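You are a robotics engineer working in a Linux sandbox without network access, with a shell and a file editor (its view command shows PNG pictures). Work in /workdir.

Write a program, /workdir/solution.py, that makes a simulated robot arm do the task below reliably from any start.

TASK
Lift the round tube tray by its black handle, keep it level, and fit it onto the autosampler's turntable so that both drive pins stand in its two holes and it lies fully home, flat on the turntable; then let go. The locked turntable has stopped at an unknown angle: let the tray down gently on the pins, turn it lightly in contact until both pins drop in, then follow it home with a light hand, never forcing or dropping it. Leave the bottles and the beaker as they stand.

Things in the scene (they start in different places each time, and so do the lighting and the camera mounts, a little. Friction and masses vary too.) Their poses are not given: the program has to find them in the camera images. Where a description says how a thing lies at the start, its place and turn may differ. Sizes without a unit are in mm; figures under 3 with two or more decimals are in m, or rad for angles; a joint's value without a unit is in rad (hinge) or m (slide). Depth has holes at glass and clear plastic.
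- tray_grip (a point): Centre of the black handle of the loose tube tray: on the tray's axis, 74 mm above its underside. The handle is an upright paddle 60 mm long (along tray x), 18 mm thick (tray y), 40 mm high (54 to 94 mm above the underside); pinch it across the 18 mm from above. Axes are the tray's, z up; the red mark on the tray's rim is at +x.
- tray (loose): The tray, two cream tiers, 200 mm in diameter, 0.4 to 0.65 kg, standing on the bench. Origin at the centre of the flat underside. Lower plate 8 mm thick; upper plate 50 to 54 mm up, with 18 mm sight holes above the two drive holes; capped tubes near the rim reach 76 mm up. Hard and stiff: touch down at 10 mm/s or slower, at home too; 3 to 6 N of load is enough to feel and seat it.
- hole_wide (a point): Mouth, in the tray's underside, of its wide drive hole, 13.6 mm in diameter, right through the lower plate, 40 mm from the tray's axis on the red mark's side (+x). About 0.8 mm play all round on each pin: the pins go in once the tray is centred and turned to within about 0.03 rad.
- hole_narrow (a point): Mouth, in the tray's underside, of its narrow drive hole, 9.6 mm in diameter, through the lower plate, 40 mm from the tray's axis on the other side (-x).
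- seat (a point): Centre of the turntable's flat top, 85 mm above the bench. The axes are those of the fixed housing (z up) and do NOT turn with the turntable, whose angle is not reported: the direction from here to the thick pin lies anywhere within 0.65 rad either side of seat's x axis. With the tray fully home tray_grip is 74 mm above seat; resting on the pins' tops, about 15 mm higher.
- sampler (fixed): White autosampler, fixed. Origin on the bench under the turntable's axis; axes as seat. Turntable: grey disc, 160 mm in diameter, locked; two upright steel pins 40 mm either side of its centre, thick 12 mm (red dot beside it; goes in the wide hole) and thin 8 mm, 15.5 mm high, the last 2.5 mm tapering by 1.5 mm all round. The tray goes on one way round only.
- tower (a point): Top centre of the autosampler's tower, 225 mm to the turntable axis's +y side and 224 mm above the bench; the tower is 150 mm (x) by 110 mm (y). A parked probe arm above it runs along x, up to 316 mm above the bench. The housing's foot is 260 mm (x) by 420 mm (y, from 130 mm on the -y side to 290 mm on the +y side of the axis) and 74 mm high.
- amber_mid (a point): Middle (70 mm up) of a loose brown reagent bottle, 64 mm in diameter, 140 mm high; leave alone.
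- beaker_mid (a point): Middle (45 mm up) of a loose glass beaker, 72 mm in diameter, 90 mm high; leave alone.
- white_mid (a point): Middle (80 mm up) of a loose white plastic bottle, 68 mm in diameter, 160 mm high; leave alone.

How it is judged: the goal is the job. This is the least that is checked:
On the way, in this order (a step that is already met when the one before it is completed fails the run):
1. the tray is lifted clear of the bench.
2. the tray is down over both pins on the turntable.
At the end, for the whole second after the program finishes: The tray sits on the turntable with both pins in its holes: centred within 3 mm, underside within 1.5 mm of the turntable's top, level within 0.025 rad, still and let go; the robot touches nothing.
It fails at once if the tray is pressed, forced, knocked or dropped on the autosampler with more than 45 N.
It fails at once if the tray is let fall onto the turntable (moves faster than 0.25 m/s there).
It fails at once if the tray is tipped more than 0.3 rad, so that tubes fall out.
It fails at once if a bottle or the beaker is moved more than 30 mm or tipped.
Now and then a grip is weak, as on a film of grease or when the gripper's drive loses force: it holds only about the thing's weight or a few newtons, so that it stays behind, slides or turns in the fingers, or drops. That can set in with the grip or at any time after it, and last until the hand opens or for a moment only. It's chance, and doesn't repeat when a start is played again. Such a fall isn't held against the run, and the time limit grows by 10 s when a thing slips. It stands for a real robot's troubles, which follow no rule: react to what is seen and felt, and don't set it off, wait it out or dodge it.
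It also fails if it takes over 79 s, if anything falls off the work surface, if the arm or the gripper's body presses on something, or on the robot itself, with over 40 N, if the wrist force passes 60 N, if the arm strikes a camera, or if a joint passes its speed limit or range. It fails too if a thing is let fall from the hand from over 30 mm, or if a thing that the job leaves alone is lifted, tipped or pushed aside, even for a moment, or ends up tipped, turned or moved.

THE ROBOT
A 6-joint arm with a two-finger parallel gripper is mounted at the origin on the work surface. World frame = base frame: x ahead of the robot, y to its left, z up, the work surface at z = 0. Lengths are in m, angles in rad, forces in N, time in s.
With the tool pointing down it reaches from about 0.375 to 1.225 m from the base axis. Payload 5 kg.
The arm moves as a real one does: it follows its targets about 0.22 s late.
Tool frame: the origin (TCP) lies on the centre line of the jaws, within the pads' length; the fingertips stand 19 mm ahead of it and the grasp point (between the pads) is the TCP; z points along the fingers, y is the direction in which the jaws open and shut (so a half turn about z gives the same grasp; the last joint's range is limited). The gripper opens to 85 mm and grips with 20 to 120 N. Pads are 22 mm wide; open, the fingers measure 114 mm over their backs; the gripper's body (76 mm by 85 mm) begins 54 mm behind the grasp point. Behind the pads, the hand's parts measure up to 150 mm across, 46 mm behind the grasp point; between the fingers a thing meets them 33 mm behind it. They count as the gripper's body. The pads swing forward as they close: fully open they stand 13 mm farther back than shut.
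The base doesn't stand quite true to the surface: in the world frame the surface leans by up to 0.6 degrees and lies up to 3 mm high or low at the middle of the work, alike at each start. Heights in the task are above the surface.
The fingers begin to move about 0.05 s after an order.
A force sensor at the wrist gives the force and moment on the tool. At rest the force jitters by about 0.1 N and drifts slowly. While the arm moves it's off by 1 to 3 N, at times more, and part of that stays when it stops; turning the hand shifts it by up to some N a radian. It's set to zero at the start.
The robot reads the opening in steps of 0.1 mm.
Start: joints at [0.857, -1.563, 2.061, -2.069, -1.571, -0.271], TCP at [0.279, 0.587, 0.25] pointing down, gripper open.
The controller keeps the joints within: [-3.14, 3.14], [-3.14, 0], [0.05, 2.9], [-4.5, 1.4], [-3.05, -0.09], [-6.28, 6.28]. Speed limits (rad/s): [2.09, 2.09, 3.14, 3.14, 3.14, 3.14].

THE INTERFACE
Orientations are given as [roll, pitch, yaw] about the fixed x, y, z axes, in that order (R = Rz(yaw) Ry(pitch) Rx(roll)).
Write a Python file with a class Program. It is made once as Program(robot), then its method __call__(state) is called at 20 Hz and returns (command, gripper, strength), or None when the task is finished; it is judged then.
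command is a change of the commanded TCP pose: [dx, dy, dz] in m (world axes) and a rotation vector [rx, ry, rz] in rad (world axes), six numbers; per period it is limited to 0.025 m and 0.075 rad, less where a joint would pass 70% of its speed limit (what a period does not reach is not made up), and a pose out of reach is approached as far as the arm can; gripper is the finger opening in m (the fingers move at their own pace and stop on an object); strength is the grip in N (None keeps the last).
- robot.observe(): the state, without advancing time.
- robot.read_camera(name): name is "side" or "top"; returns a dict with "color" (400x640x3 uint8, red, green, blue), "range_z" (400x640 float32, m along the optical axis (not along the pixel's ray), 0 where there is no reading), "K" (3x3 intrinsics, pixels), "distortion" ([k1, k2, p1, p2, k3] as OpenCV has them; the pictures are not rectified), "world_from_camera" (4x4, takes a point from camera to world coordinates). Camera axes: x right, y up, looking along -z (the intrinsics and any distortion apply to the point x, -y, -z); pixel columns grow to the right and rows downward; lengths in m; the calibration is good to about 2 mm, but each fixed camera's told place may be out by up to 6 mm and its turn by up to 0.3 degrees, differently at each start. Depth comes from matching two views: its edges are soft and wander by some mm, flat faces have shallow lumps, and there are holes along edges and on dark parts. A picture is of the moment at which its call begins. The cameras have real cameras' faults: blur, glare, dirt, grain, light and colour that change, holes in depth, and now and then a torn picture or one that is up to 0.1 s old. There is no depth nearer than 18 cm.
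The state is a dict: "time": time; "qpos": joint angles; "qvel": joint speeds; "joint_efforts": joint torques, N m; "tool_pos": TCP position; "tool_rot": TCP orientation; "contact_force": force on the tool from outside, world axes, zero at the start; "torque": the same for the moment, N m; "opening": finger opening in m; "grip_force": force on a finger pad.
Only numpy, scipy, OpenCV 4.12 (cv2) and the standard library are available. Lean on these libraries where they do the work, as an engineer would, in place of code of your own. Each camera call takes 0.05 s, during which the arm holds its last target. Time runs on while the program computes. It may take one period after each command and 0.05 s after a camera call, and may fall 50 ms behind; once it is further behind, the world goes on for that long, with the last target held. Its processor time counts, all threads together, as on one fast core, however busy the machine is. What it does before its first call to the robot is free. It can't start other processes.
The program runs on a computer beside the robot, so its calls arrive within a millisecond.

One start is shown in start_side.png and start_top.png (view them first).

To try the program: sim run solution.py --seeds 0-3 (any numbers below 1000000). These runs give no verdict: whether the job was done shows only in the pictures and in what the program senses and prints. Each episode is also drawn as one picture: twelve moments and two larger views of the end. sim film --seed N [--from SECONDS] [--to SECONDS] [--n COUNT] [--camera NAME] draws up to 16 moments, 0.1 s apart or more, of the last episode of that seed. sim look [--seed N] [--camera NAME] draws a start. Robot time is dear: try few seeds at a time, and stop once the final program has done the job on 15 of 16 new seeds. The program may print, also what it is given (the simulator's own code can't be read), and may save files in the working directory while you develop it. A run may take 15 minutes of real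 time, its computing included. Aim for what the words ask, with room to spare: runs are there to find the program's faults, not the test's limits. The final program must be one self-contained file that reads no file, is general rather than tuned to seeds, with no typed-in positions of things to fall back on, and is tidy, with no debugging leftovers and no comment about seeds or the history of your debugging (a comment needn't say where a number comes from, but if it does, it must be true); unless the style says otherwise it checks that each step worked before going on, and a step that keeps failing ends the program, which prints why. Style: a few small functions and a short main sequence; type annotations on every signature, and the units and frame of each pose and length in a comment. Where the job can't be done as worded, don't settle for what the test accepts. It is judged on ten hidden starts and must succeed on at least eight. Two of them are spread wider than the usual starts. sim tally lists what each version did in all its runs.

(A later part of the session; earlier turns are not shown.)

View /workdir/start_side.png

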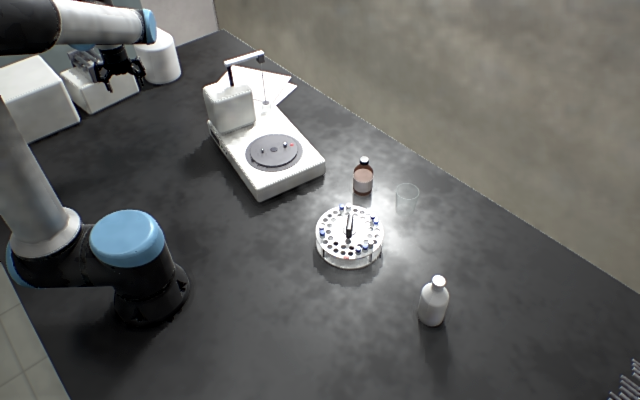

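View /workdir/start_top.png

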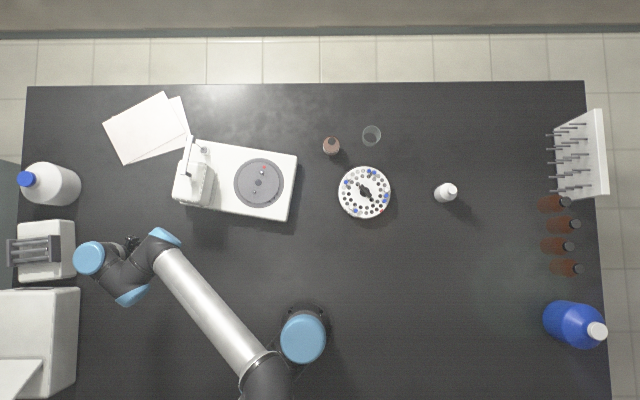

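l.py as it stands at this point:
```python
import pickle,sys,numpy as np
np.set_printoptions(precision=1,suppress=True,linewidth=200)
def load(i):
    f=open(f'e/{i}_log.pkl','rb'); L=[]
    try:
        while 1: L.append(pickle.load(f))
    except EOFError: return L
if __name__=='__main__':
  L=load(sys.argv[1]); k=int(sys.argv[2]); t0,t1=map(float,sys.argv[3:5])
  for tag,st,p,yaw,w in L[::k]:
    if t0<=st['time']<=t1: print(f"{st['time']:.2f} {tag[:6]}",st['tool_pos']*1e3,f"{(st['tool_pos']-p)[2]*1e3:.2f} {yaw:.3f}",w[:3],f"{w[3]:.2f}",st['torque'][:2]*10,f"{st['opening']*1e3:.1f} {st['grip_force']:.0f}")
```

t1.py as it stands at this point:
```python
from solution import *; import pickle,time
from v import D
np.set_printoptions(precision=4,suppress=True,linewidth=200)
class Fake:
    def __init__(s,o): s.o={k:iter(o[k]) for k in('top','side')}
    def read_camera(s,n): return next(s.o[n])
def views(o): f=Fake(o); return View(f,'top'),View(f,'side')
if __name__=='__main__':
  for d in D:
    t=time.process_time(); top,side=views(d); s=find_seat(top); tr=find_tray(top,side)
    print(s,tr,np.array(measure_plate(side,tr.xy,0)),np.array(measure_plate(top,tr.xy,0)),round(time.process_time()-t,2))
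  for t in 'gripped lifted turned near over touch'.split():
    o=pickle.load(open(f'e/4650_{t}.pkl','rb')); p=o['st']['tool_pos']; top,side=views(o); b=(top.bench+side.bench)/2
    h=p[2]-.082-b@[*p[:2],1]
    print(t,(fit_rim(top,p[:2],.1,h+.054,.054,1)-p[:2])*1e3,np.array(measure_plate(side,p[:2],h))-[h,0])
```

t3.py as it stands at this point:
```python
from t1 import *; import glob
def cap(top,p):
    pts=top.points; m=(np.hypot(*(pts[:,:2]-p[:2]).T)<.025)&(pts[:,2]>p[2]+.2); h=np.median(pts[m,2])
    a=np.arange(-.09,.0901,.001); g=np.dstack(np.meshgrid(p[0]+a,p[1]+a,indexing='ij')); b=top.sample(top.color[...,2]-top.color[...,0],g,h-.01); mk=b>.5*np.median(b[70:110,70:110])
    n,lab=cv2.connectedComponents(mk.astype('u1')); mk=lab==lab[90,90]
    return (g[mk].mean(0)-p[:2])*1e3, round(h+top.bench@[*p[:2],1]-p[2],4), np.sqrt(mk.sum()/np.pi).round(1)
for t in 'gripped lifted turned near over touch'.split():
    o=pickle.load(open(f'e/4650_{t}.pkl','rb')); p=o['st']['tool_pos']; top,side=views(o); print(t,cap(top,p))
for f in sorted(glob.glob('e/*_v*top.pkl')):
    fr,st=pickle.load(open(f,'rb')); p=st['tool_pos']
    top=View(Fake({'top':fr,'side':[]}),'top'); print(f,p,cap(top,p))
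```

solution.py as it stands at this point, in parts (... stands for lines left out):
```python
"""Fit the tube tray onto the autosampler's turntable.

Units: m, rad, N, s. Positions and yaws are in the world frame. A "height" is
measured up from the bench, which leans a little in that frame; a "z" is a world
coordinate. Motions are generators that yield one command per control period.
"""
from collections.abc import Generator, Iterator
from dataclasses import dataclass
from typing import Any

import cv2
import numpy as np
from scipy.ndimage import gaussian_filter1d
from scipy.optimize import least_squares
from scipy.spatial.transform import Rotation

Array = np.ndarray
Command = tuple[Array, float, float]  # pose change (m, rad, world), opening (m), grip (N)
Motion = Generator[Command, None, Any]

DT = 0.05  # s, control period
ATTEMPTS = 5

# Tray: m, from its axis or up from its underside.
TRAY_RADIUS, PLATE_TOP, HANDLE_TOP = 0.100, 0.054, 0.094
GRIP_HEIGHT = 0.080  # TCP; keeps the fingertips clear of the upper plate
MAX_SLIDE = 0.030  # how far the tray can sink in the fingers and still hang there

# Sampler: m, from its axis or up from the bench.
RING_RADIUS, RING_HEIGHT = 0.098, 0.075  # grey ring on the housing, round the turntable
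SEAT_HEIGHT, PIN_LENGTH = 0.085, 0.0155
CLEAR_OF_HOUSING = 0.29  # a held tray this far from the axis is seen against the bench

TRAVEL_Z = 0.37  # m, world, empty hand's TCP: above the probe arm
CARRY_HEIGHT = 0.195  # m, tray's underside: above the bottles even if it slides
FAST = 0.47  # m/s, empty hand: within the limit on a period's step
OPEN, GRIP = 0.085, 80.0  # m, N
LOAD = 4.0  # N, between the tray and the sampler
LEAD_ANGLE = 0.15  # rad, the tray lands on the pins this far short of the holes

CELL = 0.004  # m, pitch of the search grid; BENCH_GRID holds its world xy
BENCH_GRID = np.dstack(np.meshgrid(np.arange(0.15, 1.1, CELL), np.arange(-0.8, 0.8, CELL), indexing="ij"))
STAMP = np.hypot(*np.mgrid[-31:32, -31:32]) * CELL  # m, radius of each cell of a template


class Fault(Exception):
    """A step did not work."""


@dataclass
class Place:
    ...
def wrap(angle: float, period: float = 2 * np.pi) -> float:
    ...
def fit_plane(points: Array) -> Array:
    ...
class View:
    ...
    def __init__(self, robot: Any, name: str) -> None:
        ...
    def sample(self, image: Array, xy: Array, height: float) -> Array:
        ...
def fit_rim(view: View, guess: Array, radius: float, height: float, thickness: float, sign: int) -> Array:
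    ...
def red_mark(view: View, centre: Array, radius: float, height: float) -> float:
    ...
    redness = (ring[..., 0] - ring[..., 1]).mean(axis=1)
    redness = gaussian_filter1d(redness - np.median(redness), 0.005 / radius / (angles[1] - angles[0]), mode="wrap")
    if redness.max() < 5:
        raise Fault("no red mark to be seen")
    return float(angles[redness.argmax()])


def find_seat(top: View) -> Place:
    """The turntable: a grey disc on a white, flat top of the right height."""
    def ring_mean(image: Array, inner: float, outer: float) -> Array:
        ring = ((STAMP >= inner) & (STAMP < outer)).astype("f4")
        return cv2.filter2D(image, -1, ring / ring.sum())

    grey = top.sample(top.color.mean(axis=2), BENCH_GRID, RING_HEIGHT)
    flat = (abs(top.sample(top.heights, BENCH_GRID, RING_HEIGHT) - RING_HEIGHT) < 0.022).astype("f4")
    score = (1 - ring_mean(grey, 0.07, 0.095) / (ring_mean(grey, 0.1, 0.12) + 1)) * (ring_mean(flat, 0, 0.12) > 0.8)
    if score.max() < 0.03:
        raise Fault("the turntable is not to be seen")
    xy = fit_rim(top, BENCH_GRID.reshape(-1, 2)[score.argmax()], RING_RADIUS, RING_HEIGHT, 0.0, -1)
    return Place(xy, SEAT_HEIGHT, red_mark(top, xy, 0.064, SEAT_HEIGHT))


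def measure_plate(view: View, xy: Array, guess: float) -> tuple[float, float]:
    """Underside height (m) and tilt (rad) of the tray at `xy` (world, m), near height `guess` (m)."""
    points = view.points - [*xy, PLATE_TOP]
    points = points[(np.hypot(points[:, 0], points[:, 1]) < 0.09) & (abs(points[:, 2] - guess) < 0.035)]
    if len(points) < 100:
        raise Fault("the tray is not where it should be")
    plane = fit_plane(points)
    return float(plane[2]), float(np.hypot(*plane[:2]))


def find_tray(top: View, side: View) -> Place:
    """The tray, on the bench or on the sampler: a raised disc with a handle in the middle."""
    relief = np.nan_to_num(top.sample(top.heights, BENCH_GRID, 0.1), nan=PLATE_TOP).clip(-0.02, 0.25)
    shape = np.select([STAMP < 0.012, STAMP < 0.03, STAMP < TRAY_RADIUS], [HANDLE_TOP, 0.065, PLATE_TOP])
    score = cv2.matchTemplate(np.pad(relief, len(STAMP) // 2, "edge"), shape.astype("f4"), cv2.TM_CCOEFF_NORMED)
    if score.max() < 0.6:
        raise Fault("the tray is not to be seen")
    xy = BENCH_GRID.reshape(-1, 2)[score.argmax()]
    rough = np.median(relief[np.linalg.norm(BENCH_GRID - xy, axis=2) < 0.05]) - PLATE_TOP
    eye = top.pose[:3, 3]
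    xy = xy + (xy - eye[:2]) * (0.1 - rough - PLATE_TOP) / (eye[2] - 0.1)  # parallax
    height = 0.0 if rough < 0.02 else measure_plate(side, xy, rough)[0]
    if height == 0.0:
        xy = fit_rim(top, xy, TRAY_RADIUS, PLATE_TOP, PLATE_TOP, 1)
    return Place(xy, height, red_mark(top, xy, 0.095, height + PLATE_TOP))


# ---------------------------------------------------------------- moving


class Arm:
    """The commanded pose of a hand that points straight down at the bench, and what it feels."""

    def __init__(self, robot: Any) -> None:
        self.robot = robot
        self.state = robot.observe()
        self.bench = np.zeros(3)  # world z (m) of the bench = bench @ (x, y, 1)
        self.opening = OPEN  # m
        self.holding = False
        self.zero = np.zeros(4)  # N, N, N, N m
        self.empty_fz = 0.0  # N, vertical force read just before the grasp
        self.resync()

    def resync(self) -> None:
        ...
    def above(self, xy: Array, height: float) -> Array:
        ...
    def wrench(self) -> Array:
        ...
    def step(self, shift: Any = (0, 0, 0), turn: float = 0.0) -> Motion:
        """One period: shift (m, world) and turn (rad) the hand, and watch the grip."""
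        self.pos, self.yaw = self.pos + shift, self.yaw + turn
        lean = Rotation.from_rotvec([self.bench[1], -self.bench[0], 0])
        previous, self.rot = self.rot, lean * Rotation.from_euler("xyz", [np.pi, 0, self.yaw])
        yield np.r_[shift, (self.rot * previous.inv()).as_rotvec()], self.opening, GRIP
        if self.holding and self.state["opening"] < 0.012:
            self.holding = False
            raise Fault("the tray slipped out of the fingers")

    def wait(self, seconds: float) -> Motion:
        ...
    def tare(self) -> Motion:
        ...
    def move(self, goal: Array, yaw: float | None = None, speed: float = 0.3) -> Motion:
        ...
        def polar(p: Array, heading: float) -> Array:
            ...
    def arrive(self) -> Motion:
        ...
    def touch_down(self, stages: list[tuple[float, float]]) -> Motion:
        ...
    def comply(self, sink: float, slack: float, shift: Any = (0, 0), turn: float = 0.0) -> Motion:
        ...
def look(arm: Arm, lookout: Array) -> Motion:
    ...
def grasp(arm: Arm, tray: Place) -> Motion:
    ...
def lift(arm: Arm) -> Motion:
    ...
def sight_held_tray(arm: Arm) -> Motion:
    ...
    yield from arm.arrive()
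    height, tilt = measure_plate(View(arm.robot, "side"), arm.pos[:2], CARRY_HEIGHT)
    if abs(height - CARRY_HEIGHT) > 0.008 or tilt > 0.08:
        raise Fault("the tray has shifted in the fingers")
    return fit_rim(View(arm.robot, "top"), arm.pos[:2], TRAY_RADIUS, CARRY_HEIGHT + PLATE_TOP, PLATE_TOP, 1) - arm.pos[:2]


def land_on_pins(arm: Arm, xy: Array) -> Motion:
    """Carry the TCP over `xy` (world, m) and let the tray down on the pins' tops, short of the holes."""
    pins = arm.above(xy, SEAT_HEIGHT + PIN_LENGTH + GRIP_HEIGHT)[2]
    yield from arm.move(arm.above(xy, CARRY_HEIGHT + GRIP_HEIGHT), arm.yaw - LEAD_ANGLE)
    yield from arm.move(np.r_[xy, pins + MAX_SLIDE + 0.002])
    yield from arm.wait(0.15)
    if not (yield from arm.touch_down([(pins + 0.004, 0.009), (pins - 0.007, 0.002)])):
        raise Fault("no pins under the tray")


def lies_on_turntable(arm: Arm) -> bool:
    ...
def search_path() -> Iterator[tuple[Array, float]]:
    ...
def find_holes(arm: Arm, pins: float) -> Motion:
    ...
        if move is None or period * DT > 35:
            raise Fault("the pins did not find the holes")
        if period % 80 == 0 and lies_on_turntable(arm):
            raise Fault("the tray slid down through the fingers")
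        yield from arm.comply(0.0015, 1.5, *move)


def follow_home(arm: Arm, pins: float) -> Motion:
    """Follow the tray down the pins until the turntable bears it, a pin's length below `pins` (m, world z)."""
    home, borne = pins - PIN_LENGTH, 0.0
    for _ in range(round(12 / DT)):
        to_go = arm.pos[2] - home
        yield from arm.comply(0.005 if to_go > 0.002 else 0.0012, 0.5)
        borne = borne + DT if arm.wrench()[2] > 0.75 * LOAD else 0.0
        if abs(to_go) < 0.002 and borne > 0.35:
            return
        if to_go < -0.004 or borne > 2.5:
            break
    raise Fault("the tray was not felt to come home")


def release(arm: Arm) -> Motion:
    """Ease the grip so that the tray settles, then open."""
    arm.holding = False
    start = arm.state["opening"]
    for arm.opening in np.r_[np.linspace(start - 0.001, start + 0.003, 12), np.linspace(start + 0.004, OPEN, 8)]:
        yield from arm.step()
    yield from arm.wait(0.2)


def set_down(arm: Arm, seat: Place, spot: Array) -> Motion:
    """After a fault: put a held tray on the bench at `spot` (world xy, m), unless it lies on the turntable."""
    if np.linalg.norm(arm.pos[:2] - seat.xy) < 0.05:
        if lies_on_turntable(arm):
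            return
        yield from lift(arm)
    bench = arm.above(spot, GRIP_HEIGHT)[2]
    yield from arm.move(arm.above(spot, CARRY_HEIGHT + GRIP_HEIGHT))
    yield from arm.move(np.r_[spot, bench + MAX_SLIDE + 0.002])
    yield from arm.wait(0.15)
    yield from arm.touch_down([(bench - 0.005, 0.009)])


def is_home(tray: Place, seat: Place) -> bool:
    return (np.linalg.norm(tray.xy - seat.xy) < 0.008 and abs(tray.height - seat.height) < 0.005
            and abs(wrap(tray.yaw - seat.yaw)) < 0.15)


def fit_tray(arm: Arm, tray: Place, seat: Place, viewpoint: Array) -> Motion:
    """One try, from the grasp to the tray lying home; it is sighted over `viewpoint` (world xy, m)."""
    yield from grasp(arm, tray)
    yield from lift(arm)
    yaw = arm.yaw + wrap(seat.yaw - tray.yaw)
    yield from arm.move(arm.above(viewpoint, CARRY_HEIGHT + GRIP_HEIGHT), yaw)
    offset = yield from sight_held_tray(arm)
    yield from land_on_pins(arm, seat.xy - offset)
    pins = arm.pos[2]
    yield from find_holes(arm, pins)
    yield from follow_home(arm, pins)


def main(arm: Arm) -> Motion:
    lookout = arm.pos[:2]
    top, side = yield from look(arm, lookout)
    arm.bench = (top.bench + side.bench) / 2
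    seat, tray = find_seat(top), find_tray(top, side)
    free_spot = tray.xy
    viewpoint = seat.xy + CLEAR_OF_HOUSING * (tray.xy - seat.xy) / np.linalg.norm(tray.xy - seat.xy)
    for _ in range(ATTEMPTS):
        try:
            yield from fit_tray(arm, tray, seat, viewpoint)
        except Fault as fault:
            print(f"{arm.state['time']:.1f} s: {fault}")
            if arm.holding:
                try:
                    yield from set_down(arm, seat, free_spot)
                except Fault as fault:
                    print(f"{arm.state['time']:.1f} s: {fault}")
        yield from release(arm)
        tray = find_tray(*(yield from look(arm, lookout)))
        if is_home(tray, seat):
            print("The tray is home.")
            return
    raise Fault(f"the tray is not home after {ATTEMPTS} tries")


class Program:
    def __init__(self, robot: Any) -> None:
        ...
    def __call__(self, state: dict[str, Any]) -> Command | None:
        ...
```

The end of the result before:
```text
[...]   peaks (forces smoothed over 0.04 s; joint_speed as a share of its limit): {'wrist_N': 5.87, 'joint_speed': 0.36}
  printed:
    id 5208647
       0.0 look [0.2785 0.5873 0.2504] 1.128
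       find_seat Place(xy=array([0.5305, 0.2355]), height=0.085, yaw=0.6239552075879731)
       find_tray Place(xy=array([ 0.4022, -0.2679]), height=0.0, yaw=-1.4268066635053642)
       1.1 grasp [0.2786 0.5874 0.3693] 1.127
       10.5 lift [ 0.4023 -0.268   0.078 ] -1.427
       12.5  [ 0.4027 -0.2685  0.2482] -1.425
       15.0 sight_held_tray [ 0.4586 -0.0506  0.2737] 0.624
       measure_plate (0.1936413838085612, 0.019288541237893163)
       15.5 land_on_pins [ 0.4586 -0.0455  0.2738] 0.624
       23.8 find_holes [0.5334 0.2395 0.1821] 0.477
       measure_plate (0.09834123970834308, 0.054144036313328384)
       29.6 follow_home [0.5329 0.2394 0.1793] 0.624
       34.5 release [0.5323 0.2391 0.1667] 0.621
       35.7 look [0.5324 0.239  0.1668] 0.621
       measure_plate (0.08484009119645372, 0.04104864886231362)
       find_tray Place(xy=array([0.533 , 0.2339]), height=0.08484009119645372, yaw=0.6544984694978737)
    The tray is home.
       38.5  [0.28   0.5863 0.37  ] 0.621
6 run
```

```bash
cd /workdir; python3 l.py 4016795 2 9.5 11.7; echo; python3 l.py 3949512 2 9.7 11.9; echo; python3 l.py 4016790 6 9.5 24; ls e | grep -e 4016790 -e 3957096
```

```bash
cd /workdir; ls pics; cat > v6.py <<'E'
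from t1 import *; import glob
ims=[]
for f in ['3957096','4016790','1552227','5208647']:
    g=sorted(glob.glob(f'e/{f}_v*top.pkl'))[2]; fr,st=pickle.load(open(g,'rb')); top=View(Fake({'top':fr,'side':[]}),'top')
    H=top.sample(top.heights,BENCH_GRID,.1)[::-1,::-1][60:180,40:260]; c=cv2.applyColorMap(np.clip(np.nan_to_num(H)/.25*255,0,255).astype('u1'),cv2.COLORMAP_TURBO); c[np.isnan(H)]=0
    ims.append(np.hstack([c,top.sample(top.color,BENCH_GRID,.1)[::-1,::-1,::-1][60:180,40:260].astype('u1')]))
cv2.imwrite('z.png',cv2.resize(np.vstack(ims),None,fx=3,fy=3,interpolation=0))
E
python3 v6.py
```

View /workdir/z.png

```text
9.52 grasp [ 505.  -245.7   78.9] 0.01 -1.038 [-0.1  0.1 -0.1] 0.01 [-0.4  0.3] 25.6 0
9.62 grasp [ 505.  -245.7   78.9] -0.01 -1.038 [-0.  -0.   0.1] 0.01 [-0.3  0.1] 22.6 0
9.72 grasp [ 505.  -245.7   79. ] 0.03 -1.038 [0.  0.1 0.2] 0.01 [-0.5  0.3] 19.6 0
9.82 grasp [ 505.1 -245.8   79.1] 0.16 -1.038 [0.2 0.  2.7] 0.09 [ 0.5 -0.8] 17.4 43
9.92 grasp [ 505.1 -245.8   79.2] 0.24 -1.038 [-0.6  0.6  4.6] 0.06 [2.4 0.7] 17.0 78
10.02 grasp [ 505.2 -245.8   79.2] 0.21 -1.038 [-0.3  0.8  4. ] -0.07 [1.9 0.1] 17.0 78
10.12 grasp [ 505.1 -245.8   79.1] 0.17 -1.038 [ 0.6 -0.3  0.3] -0.06 [-0.5 -2.7] 17.2 59
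10.22 lift [ 505.1 -245.8   79.1] 0.06 -1.038 [ 0.6 -0.2  1.9] -0.08 [-0.4 -2.5] 17.3 51
10.32 lift [ 505.1 -245.8   79.1] -0.84 -1.038 [ 0.7 -0.2  1.4] -0.06 [-0.5 -3.1] 17.3 50
10.42 lift [ 505.  -245.7   79.1] -2.38 -1.038 [ 0.5 -0.8 -2.3] -0.03 [-1.5 -3.2] 17.3 50
10.52 lift [ 504.8 -245.5   79.5] -3.93 -1.038 [ 0.1 -0.  -3.6] -0.02 [ 0.2 -2.4] 17.3 49
10.62 lift [ 504.8 -245.4   80.6] -4.62 -1.038 [-0.2 -0.3 -4. ] -0.02 [ 0.7 -1.7] 17.3 47
10.72 lift [ 504.8 -245.5   82.2] -4.32 -1.038 [ 0.3 -0.1 -4. ] -0.04 [ 0.3 -1.1] 17.3 45
10.82 lift [ 504.8 -245.5   83.8] -3.10 -1.038 [-0.2  0.3 -2.9] -0.03 [ 0.  -0.2] 17.3 42
10.92 lift [ 504.8 -245.5   85.3] -1.67 -1.038 [-0.6 -0.5 -2.9] -0.02 [-0.4  0.2] 17.3 40
11.02 lift [ 504.8 -245.5   86.1] -0.85 -1.038 [-0.2 -0.1 -3.4] -0.03 [-0.3 -0.2] 17.1 49
11.12 lift [ 504.8 -245.5   86.5] -0.45 -1.038 [ 0.3 -0.2 -3.6] -0.03 [-0.5 -1. ] 17.1 49
11.22 lift [ 504.8 -245.5   86.6] -4.88 -1.038 [-0.1 -0.1 -3.6] -0.03 [-0.2 -0.6] 17.1 49
11.32 lift [ 504.8 -245.5   87. ] -17.78 -1.038 [-0.2  0.  -4.3] -0.01 [ 0.1 -1.8] 17.1 49
11.42 lift [ 504.7 -245.4   90.2] -35.23 -1.038 [ 0.9  0.3 -4.4] -0.02 [ 0.9 -2.1] 17.0 49
11.52 lift [ 504.6 -245.4   99.4] -52.18 -1.038 [-0.2  0.6 -4.4] -0.02 [-0.4  0.5] 16.5 49
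11.62 releas [ 504.9 -245.5  115.4] -50.45 -1.038 [-0.   0.7 -1.5] -0.00 [0.3 0.9] 10.8 0

9.71 grasp [ 516.8 -304.6   82. ] -0.01 -0.711 [-0.1  0.3 -0. ] -0.01 [-1.8  0.1] 25.6 0
9.81 grasp [ 516.9 -304.6   82. ] 0.02 -0.711 [0.2 0.2 0.3] 0.00 [-1.8 -0.4] 22.6 0
9.91 grasp [ 516.9 -304.6   82. ] 0.03 -0.711 [0.3 0.3 0.2] 0.01 [-1.2 -1.3] 19.6 0
10.01 grasp [ 516.9 -304.7   82.1] 0.13 -0.711 [0.1 0.3 2. ] -0.03 [-1.2 -1. ] 17.4 41
10.11 grasp [ 517.  -304.7   82.2] 0.22 -0.711 [-0.3  1.1  3.9] -0.01 [1.1 0.8] 16.7 78
10.21 grasp [ 517.  -304.7   82.2] 0.19 -0.711 [-0.2  0.7  3.7] 0.05 [ 0.1 -0. ] 16.7 78
10.31 grasp [ 517.  -304.8   82.2] 0.20 -0.711 [-0.3  0.5  3.8] 0.05 [0.2 0.1] 16.7 78
10.41 lift [ 517.  -304.8   82.2] 0.09 -0.711 [-0.2  0.8  3.8] 0.04 [0.2 0.1] 16.7 78
10.51 lift [ 517.  -304.8   82.2] -0.82 -0.711 [0.6 0.1 1.8] 0.07 [-2.5 -2.6] 17.0 67
10.61 lift [ 516.9 -304.7   82.2] -2.36 -0.711 [ 0.5 -0.6 -2. ] -0.01 [-3.2 -1.8] 17.0 65
10.71 lift [ 516.6 -304.4   82.5] -3.98 -0.711 [ 0.2 -0.3 -4.6] 0.00 [-1.8 -0.1] 17.0 64
10.81 lift [ 516.6 -304.4   83.6] -4.70 -0.711 [-0.1 -0.1 -4.8] -0.01 [-2.  -0.3] 17.0 62
10.91 lift [ 516.6 -304.4   85.1] -4.40 -0.711 [-0.2 -0.1 -3.6] 0.01 [-1.8 -0.1] 17.0 58
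11.01 lift [ 516.7 -304.4   86.9] -3.15 -0.711 [-0.1  0.4 -3.6] -0.00 [-1.6 -0.2] 17.0 55
11.11 lift [ 516.6 -304.4   88.3] -1.75 -0.711 [-0.1 -0.  -3. ] 0.00 [-1.9 -0.1] 17.0 52
11.21 lift [ 516.7 -304.4   89.1] -0.87 -0.711 [ 0.3 -0.1 -3.9] 0.00 [-1.7 -0.5] 16.6 63
11.31 lift [ 516.6 -304.4   89.5] -0.53 -0.711 [ 0.6 -0.  -3.9] 0.01 [-1.7 -0.5] 16.6 63
11.41 lift [ 516.7 -304.4   89.7] -4.91 -0.711 [-0.   0.2 -3.5] -0.00 [-1.5 -0.3] 16.6 63
11.51 lift [ 516.6 -304.4   90. ] -17.87 -0.711 [ 0.2 -0.1 -4.3] -0.00 [-1.8 -0.6] 16.6 63
11.61 lift [ 516.5 -304.3   93.2] -35.32 -0.711 [ 0.3  0.3 -4.1] 0.00 [-1.9 -0.6] 16.5 63
11.71 lift [ 516.5 -304.3  102.4] -52.23 -0.711 [ 1.9 -0.  -4.1] 0.02 [-2.2  0.2] 15.9 63
11.81 releas [ 516.7 -304.5  118.4] -50.48 -0.711 [ 0.8 -0.7  0.5] -0.01 [-1.8 -0.3] 7.0 0

9.53 grasp [ 563.7 -307.4   81.1] 0.01 -1.401 [-0.1  0.   0.3] -0.00 [-2.7 -1.7] 28.6 0
9.82 grasp [ 563.8 -307.4   81.2] 0.06 -1.401 [0.9 0.4 0.6] -0.01 [-1.7 -4.6] 19.6 1
10.12 grasp [ 563.9 -307.5   81.4] 0.25 -1.401 [-0.3  0.8  4.5] 0.04 [-0.2 -1. ] 16.8 78
10.43 lift [ 563.9 -307.5   81.4] -0.76 -1.401 [0.1 0.7 4. ] 0.06 [-0.5 -1.3] 16.8 78
10.72 lift [ 563.5 -307.2   82.7] -4.66 -1.401 [ 0.4  0.1 -3.4] -0.01 [-2.7 -2.1] 17.4 40
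11.03 lift [ 563.5 -307.2   87.3] -1.80 -1.401 [-0.1  0.3 -4.1] -0.00 [-2.7 -1.6] 16.5 80
11.32 lift [ 563.5 -307.1   88.7] -5.02 -1.401 [ 0.2 -0.1 -4.6] -0.01 [-2.5 -1.9] 16.5 80
11.62 lift [ 563.3 -307.   101.4] -52.35 -1.401 [ 0.9  0.1 -4.8] -0.01 [-2.7 -1.7] 16.5 80
11.93 lift [ 564.  -307.6  165. ] -72.55 -1.401 [ 0.4 -0.7 -4.6] -0.00 [-2.8 -1.8] 16.5 80
12.22 lift [ 564.2 -307.8  242.1] -34.04 -1.401 [ 1.   0.1 -1.8] -0.00 [-2.6 -1.7] 16.5 80
12.53  [ 563.9 -306.8  273.2] -2.97 -1.462 [ 0.2 -0.6 -4.6] -0.01 [-2.9 -1.6] 16.5 80
12.82  [ 565.3 -298.6  275.6] -0.69 -1.640 [ 0.2 -0.5 -4.7] -0.02 [-3.3 -1.6] 16.5 80
13.12  [ 568.9 -279.4  275.8] -0.65 -1.917 [-0.7  0.6 -5.9] -0.01 [-3.5 -1.5] 16.5 80
13.43  [ 573.1 -250.7  276.1] -0.67 -2.265 [-0.3 -1.8 -3.8] -0.03 [-3.6 -1.3] 16.5 80
13.72  [ 576.4 -215.6  276.3] -0.68 -2.648 [-0.4 -1.7 -4.5] -0.00 [-3.4 -0.7] 16.5 80
14.03  [ 577.5 -177.8  276.6] -0.67 -3.028 [-2.7 -0.7 -5.5] 0.01 [-3.4 -0.1] 16.5 80
14.32  [ 576.3 -141.5  276.9] -0.63 -3.366 [-2.7 -0.2 -3.9] 0.04 [-2.8  0.4] 16.5 80
14.62  [ 573.4 -110.2  277.1] -0.60 -3.628 [-3.3  0.2 -3.9] 0.08 [-2.3  0.7] 16.5 80
14.93  [570.  -86.9 277.3] -0.55 -3.788 [-3.8  0.2 -4.8] 0.12 [-2.   1.1] 16.5 80
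15.22 sight_ [567.7 -73.5 277.4] -0.47 -3.831 [-5.6  1.1 -4.4] 0.13 [-1.7  1.2] 16.5 80
15.53 sight_ [567.  -70.1 277.4] -0.45 -3.831 [-5.   1.5 -4.9] 0.13 [-2.   0.9] 16.5 80
16.46 land_o [567.  -69.8 277.4] -0.48 -3.834 [-4.6  1.2 -4.7] 0.14 [-2.3  1.1] 16.5 80
16.76 land_o [570.2 -58.1 277.5] -0.73 -3.858 [-6.   0.4 -3.7] 0.13 [-4.1  1.5] 16.5 80
17.06 land_o [580.8 -10.  277.9] -0.91 -3.899 [-2.8  1.  -3.8] 0.11 [-3.2  1.1] 16.5 80
17.36 land_o [588.9  66.5 278.5] -0.93 -3.941 [-5.2  0.9 -2.5] 0.15 [-2.   0.6] 16.5 80
17.66 land_o [586.7 146.1 279. ] -0.79 -3.972 [-6.1  1.1 -5.3] 0.14 [-0.8  0.8] 16.5 80
17.96 land_o [578.9 200.5 279.4] 0.69 -3.981 [-5.1  2.1 -5.9] 0.14 [0.1 1.3] 16.5 80
18.26 land_o [576.2 215.4 272. ] 36.27 -3.981 [-5.5  2.4 -3.3] 0.16 [-1.4  0.9] 16.5 80
18.56 land_o [575.8 216.4 231.7] 14.22 -3.981 [-3.1  1.9 -6.7] 0.15 [-1.6  1.2] 16.5 80
18.86 land_o [575.7 216.4 217.9] 0.40 -3.981 [-4.8  1.8 -4.7] 0.15 [-1.7  1. ] 16.5 80
19.16 land_o [575.7 216.5 217. ] -0.44 -3.981 [-4.7  1.7 -4.1] 0.15 [-1.7  1.2] 16.5 80
19.46 land_o [575.7 216.5 216.7] 1.53 -3.981 [ 0.3  0.  -0. ] 0.01 [-1.7  1. ] 16.5 80
19.76 land_o [575.7 216.5 214.5] 1.96 -3.981 [ 0.1  0.3 -0.2] 0.01 [-1.8  1. ] 16.5 80
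20.06 land_o [575.7 216.5 211.8] 1.97 -3.981 [-0.2 -0.2 -0.4] -0.01 [-2.  1.] 16.5 80
20.36 land_o [575.7 216.5 209.1] 1.97 -3.981 [ 0.2 -0.4  0.2] 0.01 [-1.7  1.2] 16.5 80
20.66 land_o [575.7 216.5 206.4] 1.96 -3.981 [-0.1 -0.4  0.1] 0.01 [-1.9  1. ] 16.5 80
20.96 land_o [575.7 216.4 203.7] 1.97 -3.981 [ 0.1 -0.3  0.5] -0.01 [-1.9  1.1] 16.5 80
21.26 land_o [575.7 216.5 201. ] 1.96 -3.981 [0.5 0.2 0.3] 0.01 [-1.9  0.8] 16.5 80
21.56 land_o [575.7 216.5 198.3] 1.98 -3.981 [-0.3  0.3  0.3] -0.00 [-1.6  1. ] 16.5 80
21.86 land_o [575.7 216.5 195.6] 1.95 -3.981 [ 0.3 -0.   0.2] 0.01 [-1.7  1.1] 16.5 80
22.16 land_o [575.7 216.5 192.9] 1.96 -3.981 [ 0.2  0.2 -0.1] -0.01 [-1.6  1. ] 16.5 80
22.46 land_o [575.7 216.5 190.2] 1.28 -3.981 [ 0.2 -0.   0.2] 0.01 [-1.8  1.1] 16.5 80
22.76 find_h [575.9 216.5 189.3] -0.46 -3.972 [ 0.8 -0.3  1.9] 0.01 [-2.7 -1.1] 16.5 80
23.06 find_h [575.7 216.5 189.3] -0.06 -3.972 [-0.2 -0.2  1.6] -0.01 [-2.7  2.2] 16.5 80
23.36 find_h [575.8 216.5 189.2] -0.10 -3.957 [-0.9 -0.4  3.8] -0.03 [-3.5  3.6] 16.5 81
23.66 find_h [575.9 216.5 189.2] -0.07 -3.939 [-0.1  0.   2.8] -0.03 [-2.4  0. ] 16.5 81
23.96 find_h [576.  216.5 189.2] -0.04 -3.921 [-0.4 -0.2  4. ] -0.02 [-2.1  0.3] 16.5 81
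3957096_log.pkl
3957096_v01top.pkl
3957096_v02side.pkl
3957096_v03side.pkl
3957096_v04top.pkl
3957096_v05side.pkl
3957096_v06top.pkl
3957096_v07side.pkl
4016790_log.pkl
4016790_v01top.pkl
4016790_v02side.pkl
4016790_v03side.pkl
4016790_v04top.pkl
4016790_v05side.pkl
4016790_v06top.pkl
4016790_v07side.pkl
4016790_v08top.pkl
4016790_v09side.pkl
4016790_v10top.pkl
4016790_v11side.pkl
4016790_v12top.pkl
4016790_v13side.pkl
4016790_v14top.pkl
4016790_v15side.pkl
```

```text
film_10_2.png
film_11_2.png
film_14_0.png
film_14_1.png
film_14_2.png
film_20_3.png
film_20_4.png
film_20_5.png
film_20_6.png
film_20_7.png
film_20_8.png
film_9_1.png
```

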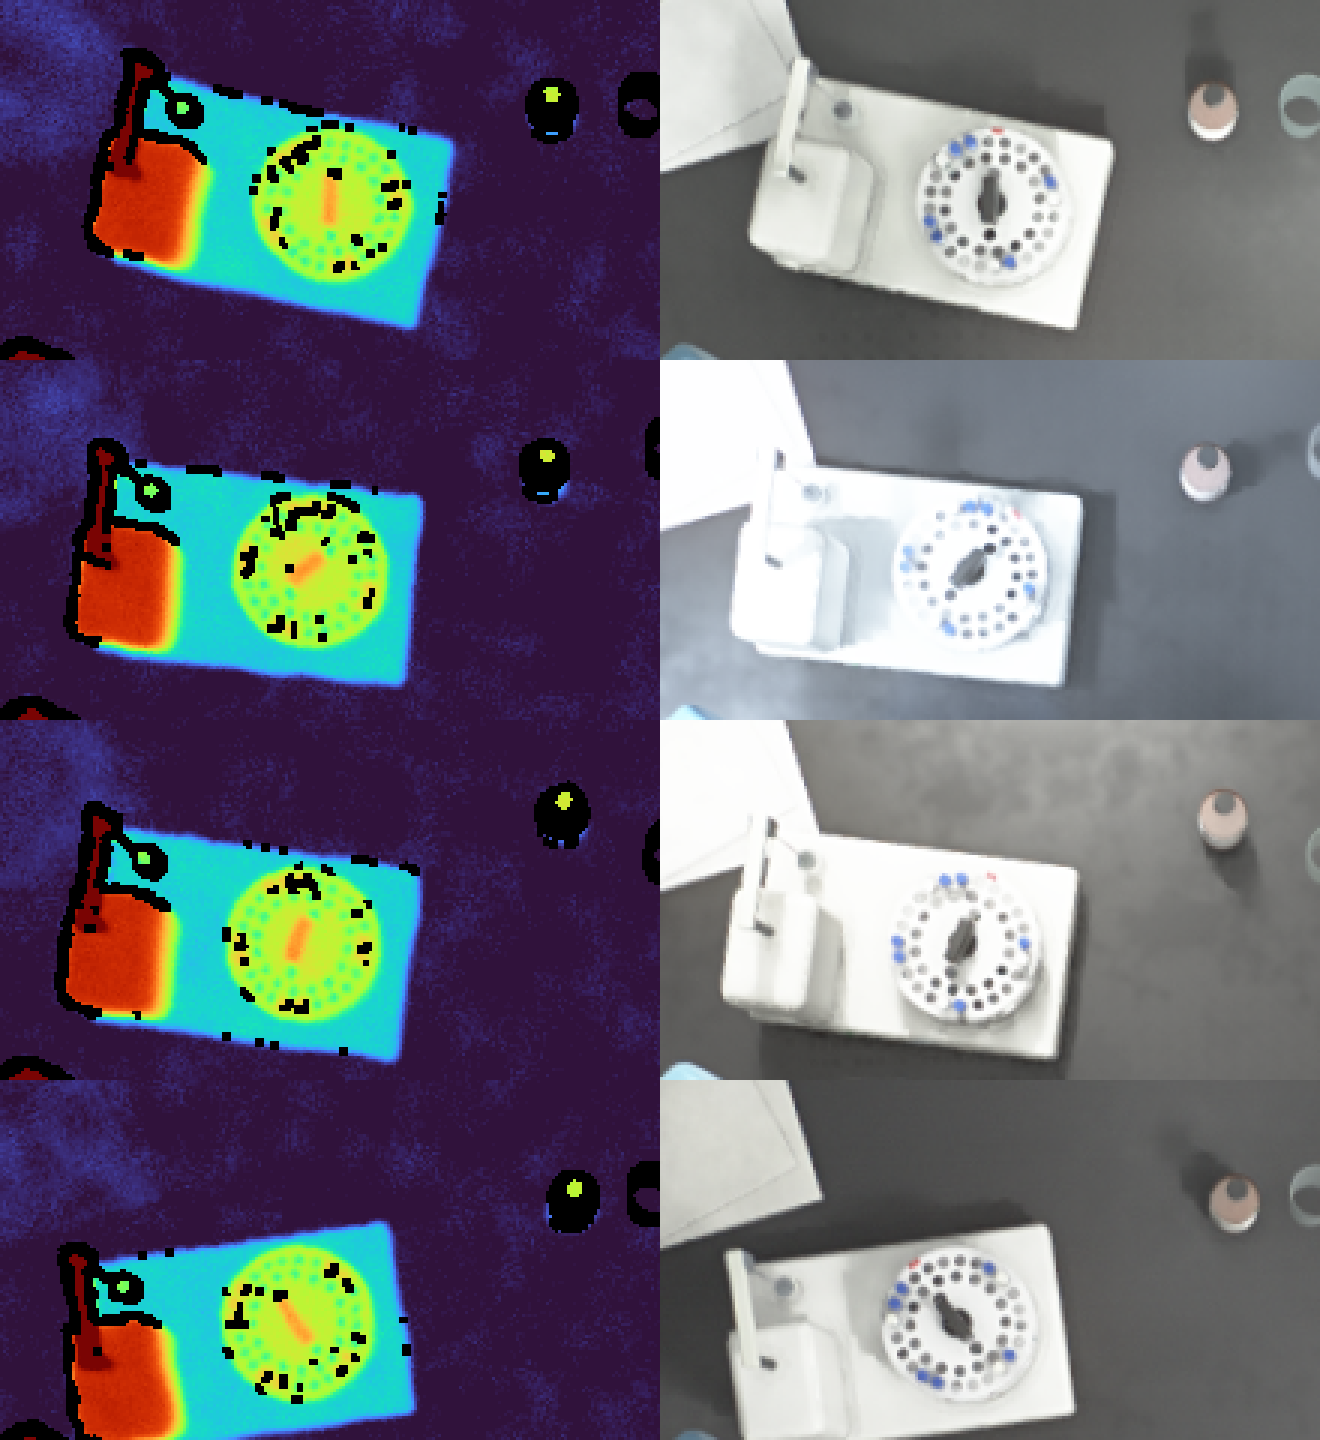

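```bash
cd /workdir; python3 - <<'E'
s=open('solution.py').read()
def rep(a,b):
    global s
    assert a in s,a
    s=s.replace(a,b)
def block(a,b,new):
    global s
    i=s.index(a); j=s.index(b); s=s[:i]+new+s[j:]
rep("import Generator, Iterator","import Callable, Generator, Iterator")
rep('STAMP = np.hypot(*np.mgrid[-31:32, -31:32]) * CELL  # m, radius of each cell of a template\n','')
block("def find_seat(","def measure_plate",'''def ring_mean(image: Array, inner: float, outer: float) -> Array:
    """For each cell of an image on BENCH_GRID, the mean of the readings `inner` to `outer` (m) from it."""
    distance = np.hypot(*np.mgrid[-31:32, -31:32]) * CELL
    ring = ((distance >= inner) & (distance < outer)).astype("f4")
    count = cv2.filter2D(np.isfinite(image).astype("f4"), -1, ring)
    return cv2.filter2D(np.nan_to_num(image), -1, ring) / np.where(count > 0.5, count, np.nan)


def find_seat(top: View) -> Place:
    """The turntable: a grey disc on a white, flat top of the right height."""
    grey = top.sample(top.color.mean(axis=2), BENCH_GRID, RING_HEIGHT)
    flat = (abs(top.sample(top.heights, BENCH_GRID, RING_HEIGHT) - RING_HEIGHT) < 0.022).astype("f4")
    contrast = 1 - ring_mean(grey, 0.07, 0.095) / (ring_mean(grey, 0.1, 0.12) + 1)
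    score = np.where(ring_mean(flat, 0, 0.12) > 0.8, contrast, 0)
    if score.max() < 0.03:
        raise Fault("the turntable is not to be seen")
    xy = fit_rim(top, BENCH_GRID.reshape(-1, 2)[score.argmax()], RING_RADIUS, RING_HEIGHT, 0.0, -1)
    return Place(xy, SEAT_HEIGHT, red_mark(top, xy, 0.064, SEAT_HEIGHT))


''')
block("def find_tray(","# ---------------------------------------------------------------- moving",'''def find_tray(top: View, side: View) -> Place:
    """The tray, on the bench or on the sampler: an even, raised disc with a handle in the middle."""
    level = 0.1  # m, height at which the picture is laid on the grid
    relief = top.sample(top.heights, BENCH_GRID, level)
    plate = ring_mean(relief, 0.035, 0.09)
    even = ring_mean(relief**2, 0.035, 0.09) - plate**2 < 0.02**2
    no_handle = ring_mean(relief, 0, 0.015) - plate < 0.015
    step = ring_mean(relief, 0.085, 0.1) - ring_mean(relief, 0.1, 0.115)
    score = np.nan_to_num(np.where(even & ~no_handle, step, 0))
    if score.max() < 0.02:
        raise Fault("the tray is not to be seen")
    best = score > 0.9 * score.max()
    xy, rough = BENCH_GRID[best].mean(axis=0), float(plate[best].mean())
    eye = top.pose[:3, 3]
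    xy += (xy - eye[:2]) * (level - rough) / (eye[2] - level)  # parallax
    height = 0.0 if rough < PLATE_TOP + 0.012 else measure_plate(side, xy, rough - PLATE_TOP)[0]
    return Place(xy, height, red_mark(top, xy, 0.095, height + PLATE_TOP))


''')
rep("TRAY_RADIUS, PLATE_TOP, HANDLE_TOP = 0.100, 0.054, 0.094","TRAY_RADIUS, PLATE_TOP = 0.100, 0.054")
rep("MAX_SLIDE = 0.030","MAX_SLIDE = 0.033")
s=s.replace("MAX_SLIDE + 0.002","MAX_SLIDE")
rep("        self.holding = False\n        self.zero","        self.holding = False\n        self.least_grip = 0.0  # N, lowest pad force since the grasp\n        self.zero")
rep("        if self.holding and self.state","        self.least_grip = min(self.least_grip, self.state[\"grip_force\"])\n        if self.holding and self.state")
block("def look(","def land_on_pins",'''def look(arm: Arm, lookout: Array, find: Callable[[View, View], Any]) -> Motion:
    """Take the empty hand out of sight, over `lookout` (world xy, m); returns what `find` makes of the scene."""
    yield from arm.move(np.r_[arm.pos[:2], TRAVEL_Z], speed=FAST)
    yield from arm.move(np.r_[lookout, TRAVEL_Z], speed=FAST)
    for tries_left in reversed(range(TRIES)):
        yield from arm.wait(0.3)
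        top, side = View(arm.robot, "top"), View(arm.robot, "side")
        arm.bench = (top.bench + side.bench) / 2
        try:
            return find(top, side)
        except Fault:
            if not tries_left:
                raise


def pinch(arm: Arm) -> Motion:
    """Close slowly on the handle, following it sideways if the tray will not slide."""
    yield from arm.tare()
    arm.empty_fz = arm.zero[2]
    across = np.array([-np.sin(arm.yaw), np.cos(arm.yaw), 0])
    arm.opening = 0.06
    for _ in range(round(4 / DT)):
        push = arm.wrench()[:3] @ across
        excess = push - np.clip(push, -5, 5)  # N
        arm.opening -= 0.0015 if excess == 0 else 0.0
        yield from arm.step(across * np.clip(excess * 0.001, -0.01, 0.01) * DT)
        if arm.opening < 0.012:
            break
    else:
        raise Fault("something is in the way of the fingers")
    arm.opening = 0.0
    yield from arm.wait(0.3)
    if not 0.014 < arm.state["opening"] < 0.021:
        raise Fault("the fingers did not close on the handle")
    arm.holding, arm.least_grip = True, GRIP


def release(arm: Arm) -> Motion:
    """Ease the grip so that the tray settles, then open."""
    arm.holding = False
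    start = arm.state["opening"]
    for opening in np.r_[np.linspace(start - 0.001, start + 0.003, 12), np.linspace(start + 0.004, OPEN, 8)]:
        arm.opening = min(float(opening), OPEN)
        yield from arm.step()
    yield from arm.wait(0.2)


def ease_up(arm: Arm) -> Motion:
    """Raise the tray a little; True if it hangs in a firm grip, else it is let down again."""
    start = arm.pos[2]
    yield from arm.move(arm.pos + [0, 0, 0.008], speed=0.02)
    yield from arm.wait(0.3)
    if arm.empty_fz - arm.state["contact_force"][2] > 3.0 and arm.least_grip > 0.9 * GRIP:
        return True
    yield from arm.touch_down([(start, 0.008)])
    return False


def pick_up(arm: Arm, tray: Place) -> Motion:
    """Take the tray by its handle and raise it to carrying height; a grip that gives way is made anew."""
    azimuth = np.arctan2(tray.xy[1], tray.xy[0])
    grip = arm.above(tray.xy, tray.height + GRIP_HEIGHT)
    yield from arm.move(np.r_[tray.xy, TRAVEL_Z], azimuth + wrap(tray.yaw - azimuth, np.pi), speed=FAST)
    yield from arm.move(grip + [0, 0, 0.03], speed=FAST)
    yield from arm.arrive()
    for _ in range(TRIES):
        yield from arm.move(np.r_[arm.pos[:2], grip[2]], speed=0.06)
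        yield from pinch(arm)
        if (yield from ease_up(arm)):
            yield from arm.move(arm.above(arm.pos[:2], CARRY_HEIGHT + GRIP_HEIGHT))
            return
        print("The grip gave way; gripping again.")
        yield from release(arm)
    raise Fault("the grip keeps giving way")


def sight_held_tray(arm: Arm) -> Motion:
    """Check that the tray hangs well in the fingers; returns its axis as seen, less the TCP (world xy, m)."""
    yield from arm.arrive()
    xy = arm.pos[:2]
    height, tilt = measure_plate(View(arm.robot, "side"), xy, CARRY_HEIGHT)
    if abs(height - CARRY_HEIGHT) > 0.015 or tilt > 0.06:
        raise Fault("the tray has shifted in the fingers")
    return fit_rim(View(arm.robot, "top"), xy, TRAY_RADIUS, height + PLATE_TOP, PLATE_TOP, 1) - xy


''')
i=s.index('def release(',s.index('def follow_home')); s=s[:i]+s[s.index('def set_down'):]
rep("ATTEMPTS = 5","TRIES = 3  # of any one step")
block("def set_down(","class Program",'''def set_down(arm: Arm, seat: Place, spot: Array) -> Motion:
    """After a fault: put a held tray on the bench at `spot` (world xy, m), if it can and must leave the sampler."""
    if np.linalg.norm(arm.pos[:2] - seat.xy) < 0.05:
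        arm.least_grip = GRIP
        if lies_on_turntable(arm) or not (yield from ease_up(arm)):
            return
    bench = arm.above(spot, GRIP_HEIGHT)[2]
    yield from arm.move(arm.above(arm.pos[:2], CARRY_HEIGHT + GRIP_HEIGHT), speed=0.15)
    yield from arm.move(arm.above(spot, CARRY_HEIGHT + GRIP_HEIGHT))
    yield from arm.move(np.r_[spot, bench + MAX_SLIDE])
    yield from arm.wait(0.15)
    yield from arm.touch_down([(bench - 0.005, 0.009)])


def fit_tray(arm: Arm, tray: Place, seat: Place, viewpoint: Array) -> Motion:
    """One try, from the grasp to the tray lying home; on the way it is sighted over `viewpoint` (world xy, m)."""
    yield from pick_up(arm, tray)
    yield from arm.move(arm.above(viewpoint, CARRY_HEIGHT + GRIP_HEIGHT), arm.yaw + wrap(seat.yaw - tray.yaw))
    offset = yield from sight_held_tray(arm)  # also cancels the camera's error, which seat.xy shares
    yield from land_on_pins(arm, seat.xy - offset)
    pins = arm.pos[2]
    yield from find_holes(arm, pins)
    yield from follow_home(arm, pins)


def succeeds(motion: Motion) -> Motion:
    """Run a motion; if it fails, say why and return False."""
    try:
        yield from motion
    except Fault as fault:
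        print(f"Fault: {fault}.")
        return False
    return True


def main(arm: Arm) -> Motion:
    lookout = arm.pos[:2]
    seat, tray = yield from look(arm, lookout, lambda top, side: (find_seat(top), find_tray(top, side)))
    free_spot = tray.xy
    viewpoint = seat.xy + CLEAR_OF_HOUSING * (tray.xy - seat.xy) / np.linalg.norm(tray.xy - seat.xy)
    for _ in range(TRIES):
        if not (yield from succeeds(fit_tray(arm, tray, seat, viewpoint))) and arm.holding:
            yield from succeeds(set_down(arm, seat, free_spot))
        yield from release(arm)
        tray = yield from look(arm, lookout, find_tray)
        if np.linalg.norm(tray.xy - seat.xy) < 0.015 and abs(tray.height - seat.height) < 0.005:
            print("The tray is home.")
            return
    raise Fault(f"the tray is not home after {TRIES} tries")


''')
open('solution.py','w').write(s)
E
cat > t4.py <<'E'
from t1 import *; import glob,solution as S,sys
def marg(top):
    relief = top.sample(top.heights, BENCH_GRID, .1); plate = ring_mean(relief, 0.035, 0.09)
    sd=np.sqrt(abs(ring_mean(relief**2, 0.035, 0.09) - plate**2)); hd=ring_mean(relief, 0, 0.015) - plate
    step = ring_mean(relief, 0.085, 0.1) - ring_mean(relief, 0.1, 0.115)
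    sc=np.nan_to_num(np.where((sd<.02)&~(hd<.015),step,0)); i=np.unravel_index(sc.argmax(),sc.shape)
    return np.array([sc[i],sc[np.linalg.norm(BENCH_GRID-BENCH_GRID[i],axis=2)>.04].max(),sd[i],hd[i],plate[i]])*1e3
def redm(view,centre,radius,height):
    angles = np.linspace(-np.pi, np.pi, 1440, endpoint=False); radii = radius + np.linspace(-0.006, 0.006, 13)
    ring = view.sample(view.color, centre + np.c_[np.cos(angles), np.sin(angles)][:, None] * radii[:, None], height)
    r = (ring[..., 0] - ring[..., 1]).mean(axis=1); r = gaussian_filter1d(r - np.median(r), 0.005 / radius / (angles[1] - angles[0]), mode="wrap")
    return np.array([r.max(), r[abs(wrap(angles-angles[r.argmax()]))>.3].max()])
np.set_printoptions(precision=1)
if __name__=='__main__':
 for f in sorted(glob.glob('e/*_v*top.pkl')):
    fr,st=pickle.load(open(f,'rb'))
    if st['tool_pos'][1]<.5: continue
    n=int(f.split('_v')[1][:2]); sf=pickle.load(open(f.split('_v')[0]+f'_v{n+1:02}side.pkl','rb'))[0]
    top,side=views({'top':fr,'side':sf}); t=find_tray(top,side)
    print(f,t.xy*1e3,round(t.height*1e3,1),round(t.yaw,3),marg(top),redm(top,t.xy,.095,t.height+.054),(fit_rim(top,t.xy,.1,.054,.054,1)-t.xy)*1e3 if t.height==0 else '')
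E
python3 t4.py
```

```text
e/1552227_v01top.pkl [ 533.4 -201.6] 0.0 1.444 [36.1  0.7 11.8 36.  43.7] [41.   1.3] [0.5 0. ]
e/1552227_v06top.pkl [557.4 229.4] 85.1 -0.432 [ 40.1   0.5  12.2  34.9 127.1] [25.5  1.2] 
e/3949512_v01top.pkl [ 519.9 -304.6] 0.0 2.448 [36.6  4.9 13.2 41.3 43. ] [26.7  2.9] [-3.  0.]
e/3949512_v03top.pkl [ 516.6 -307.1] 0.0 2.439 [37.5  1.9 12.2 41.6 42.7] [26.   2.6] [-2.   0.5]
e/3949512_v08top.pkl [547.2 170.1] 84.2 0.576 [ 40.7   1.8  12.3  39.9 125.9] [40.3  2. ] 
e/3957096_v01top.pkl [ 470.2 -187.4] 0.0 -2.801 [38.5  1.2 12.7 38.9 43.3] [22.6  1.7] [-1.5 -1. ]
e/3957096_v06top.pkl [583.5 192.2] 83.5 -0.105 [ 38.    0.9  12.3  40.5 125.6] [37.7  1.8] 
e/4016790_v01top.pkl [ 565.4 -308.8] 0.0 1.754 [36.5  1.4 12.3 38.8 42.4] [26.8  2.9] [-1.5  1.5]
e/4016790_v06top.pkl [573.5 219.9] 85.0 -0.711 [ 41.4   1.5  12.8  39.2 127. ] [20.4  1.1] 
e/4016790_v08top.pkl [573.4 219.9] 84.5 -0.711 [ 42.3   1.6  12.5  38.6 127.3] [25.2  1.8] 
e/4016790_v10top.pkl [573.5 220. ] 84.6 -0.711 [ 42.2   1.6  12.8  39.2 126.6] [25.2  1.9] 
e/4016790_v12top.pkl [572.8 219.2] 84.7 -0.702 [ 42.9   1.4  12.8  39.1 127.2] [23.9  1.5] 
e/4016790_v14top.pkl [572.8 219.3] 84.1 -0.698 [ 41.6   1.4  12.7  38.6 127.1] [25.5  1.7] 
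e/4016795_v01top.pkl [ 504.8 -245.8] 0.0 2.099 [38.2  0.9 12.2 38.8 40.5] [35.9  2.3] [0.5 0. ]
e/4016795_v03top.pkl [ 496.5 -251. ] 0.0 2.099 [38.1  0.7 12.2 40.1 40.7] [36.9  3.5] [1.  0.5]
e/4016795_v08top.pkl [509.8 157. ] 82.6 -0.489 [ 39.2   0.7  12.3  39.8 124.8] [29.7  2. ] 
e/5208647_v01top.pkl [ 403.3 -268.5] 0.0 -1.436 [37.6  5.4 12.6 37.4 43.4] [42.4  2.5] [-1.5  1. ]
e/5208647_v06top.pkl [534.5 236.9] 84.9 0.637 [ 42.3   5.4  12.1  36.9 126.3] [36.1  0.7]
```

```bash
cd /workdir; sed -i 's/rough < PLATE_TOP + 0.012 else/rough < PLATE_TOP else/' solution.py; rm e/*_v*; cat > sm.py <<'E'
import sys,re,numpy as np; from l import load
np.set_printoptions(precision=1)
for i in sys.argv[1:]:
    L=load(i); ph=[x for x in L if x[0] in('find_holes','follow_home')]
    if not ph: print(i,'none'); continue
    W=np.array([x[4] for x in ph]); a,b=ph[0],ph[-1]
    weak=[round(x[1]['time'],1) for x in L if x[0] not in('release','look','pinch') and .014<x[1]['opening']<.019 and x[1]['grip_force']<72]
    print(i,'shift',(b[2]-a[2])*1e3,'yawerr %.3f'%(b[3]-a[3]-.15),'maxload %.1f side %.1f'%(W[:,2].max(),np.hypot(W[:,0],W[:,1]).max()),'t %.1f'%(b[1]['time']-a[1]['time']),'weak',weak[:1],weak[-1:])
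E
cat > go.sh <<'E'
cat solution.py devtail.py $2 > dev.py; sim run dev.py --seeds $1 > out.txt; grep -E '^seed.*(ran|stop)|peaks|Fault|home\.|Giving|gave|Trace|Error|^ +id|INJ' out.txt | sed 's/(forces.*limit)//'; python3 sm.py $(awk '$1=="id"{print $2}' out.txt)
E
bash go.sh 9-16
```

```text
seed 9: ran (51.82 s, 0.57 s of it while the program computed)
  peaks : {'wrist_N': 1.48, 'joint_speed': 0.23}
    id 7778583
    Fault: the fingers did not close on the handle.
    Fault: the fingers did not close on the handle.
    Fault: the fingers did not close on the handle.
    Giving up: the tray is not home after 3 tries
seed 10: ran (39.24 s, 0.44 s of it while the program computed)
  peaks : {'wrist_N': 7.48, 'joint_speed': 0.48}
    id 7771581
    The tray is home.
seed 11: ran (5.02 s, 0.52 s of it while the program computed)
  peaks : {'wrist_N': 1.23, 'joint_speed': 0.14}
    id 7701172
    Giving up: no red mark to be seen
seed 12: ran (46.85 s, 0.55 s of it while the program computed)
  peaks : {'wrist_N': 12.5, 'joint_speed': 0.38}
    id 7666586
    The grip gave way; gripping again.
    The tray is home.
seed 13: ran (39.04 s, 0.49 s of it while the program computed)
  peaks : {'wrist_N': 7.29, 'joint_speed': 0.43}
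    id 346952
    The tray is home.
seed 14: ran (42.2 s, 0.4 s of it while the program computed)
  peaks : {'wrist_N': 7.58, 'joint_speed': 0.5}
    id 9455224
    The tray is home.
seed 15: ran (39.0 s, 0.4 s of it while the program computed)
  peaks : {'wrist_N': 8.04, 'joint_speed': 0.46}
    id 5546714
    The tray is home.
seed 16: ran (5.13 s, 0.63 s of it while the program computed)
  peaks : {'wrist_N': 1.21, 'joint_speed': 0.14}
    id 6980892
    Giving up: the tray is not where it should be
7778583 none
7771581 shift [ -1.2   0.1 -15.6] yawerr 0.006 maxload 5.2 side 4.0 t 10.0 weak [] []
7701172 none
7666586 shift [ -0.2  -0.4 -15.8] yawerr -0.004 maxload 5.5 side 2.5 t 10.6 weak [9.8] [11.5]
346952 shift [ -0.2   0.5 -15.8] yawerr -0.018 maxload 4.0 side 2.3 t 10.0 weak [] []
9455224 shift [  1.8  -1.8 -15.8] yawerr -0.001 maxload 4.4 side 5.6 t 12.6 weak [] []
5546714 shift [  0.7  -0.4 -15.8] yawerr -0.008 maxload 4.5 side 2.5 t 11.0 weak [] []
6980892 none
```

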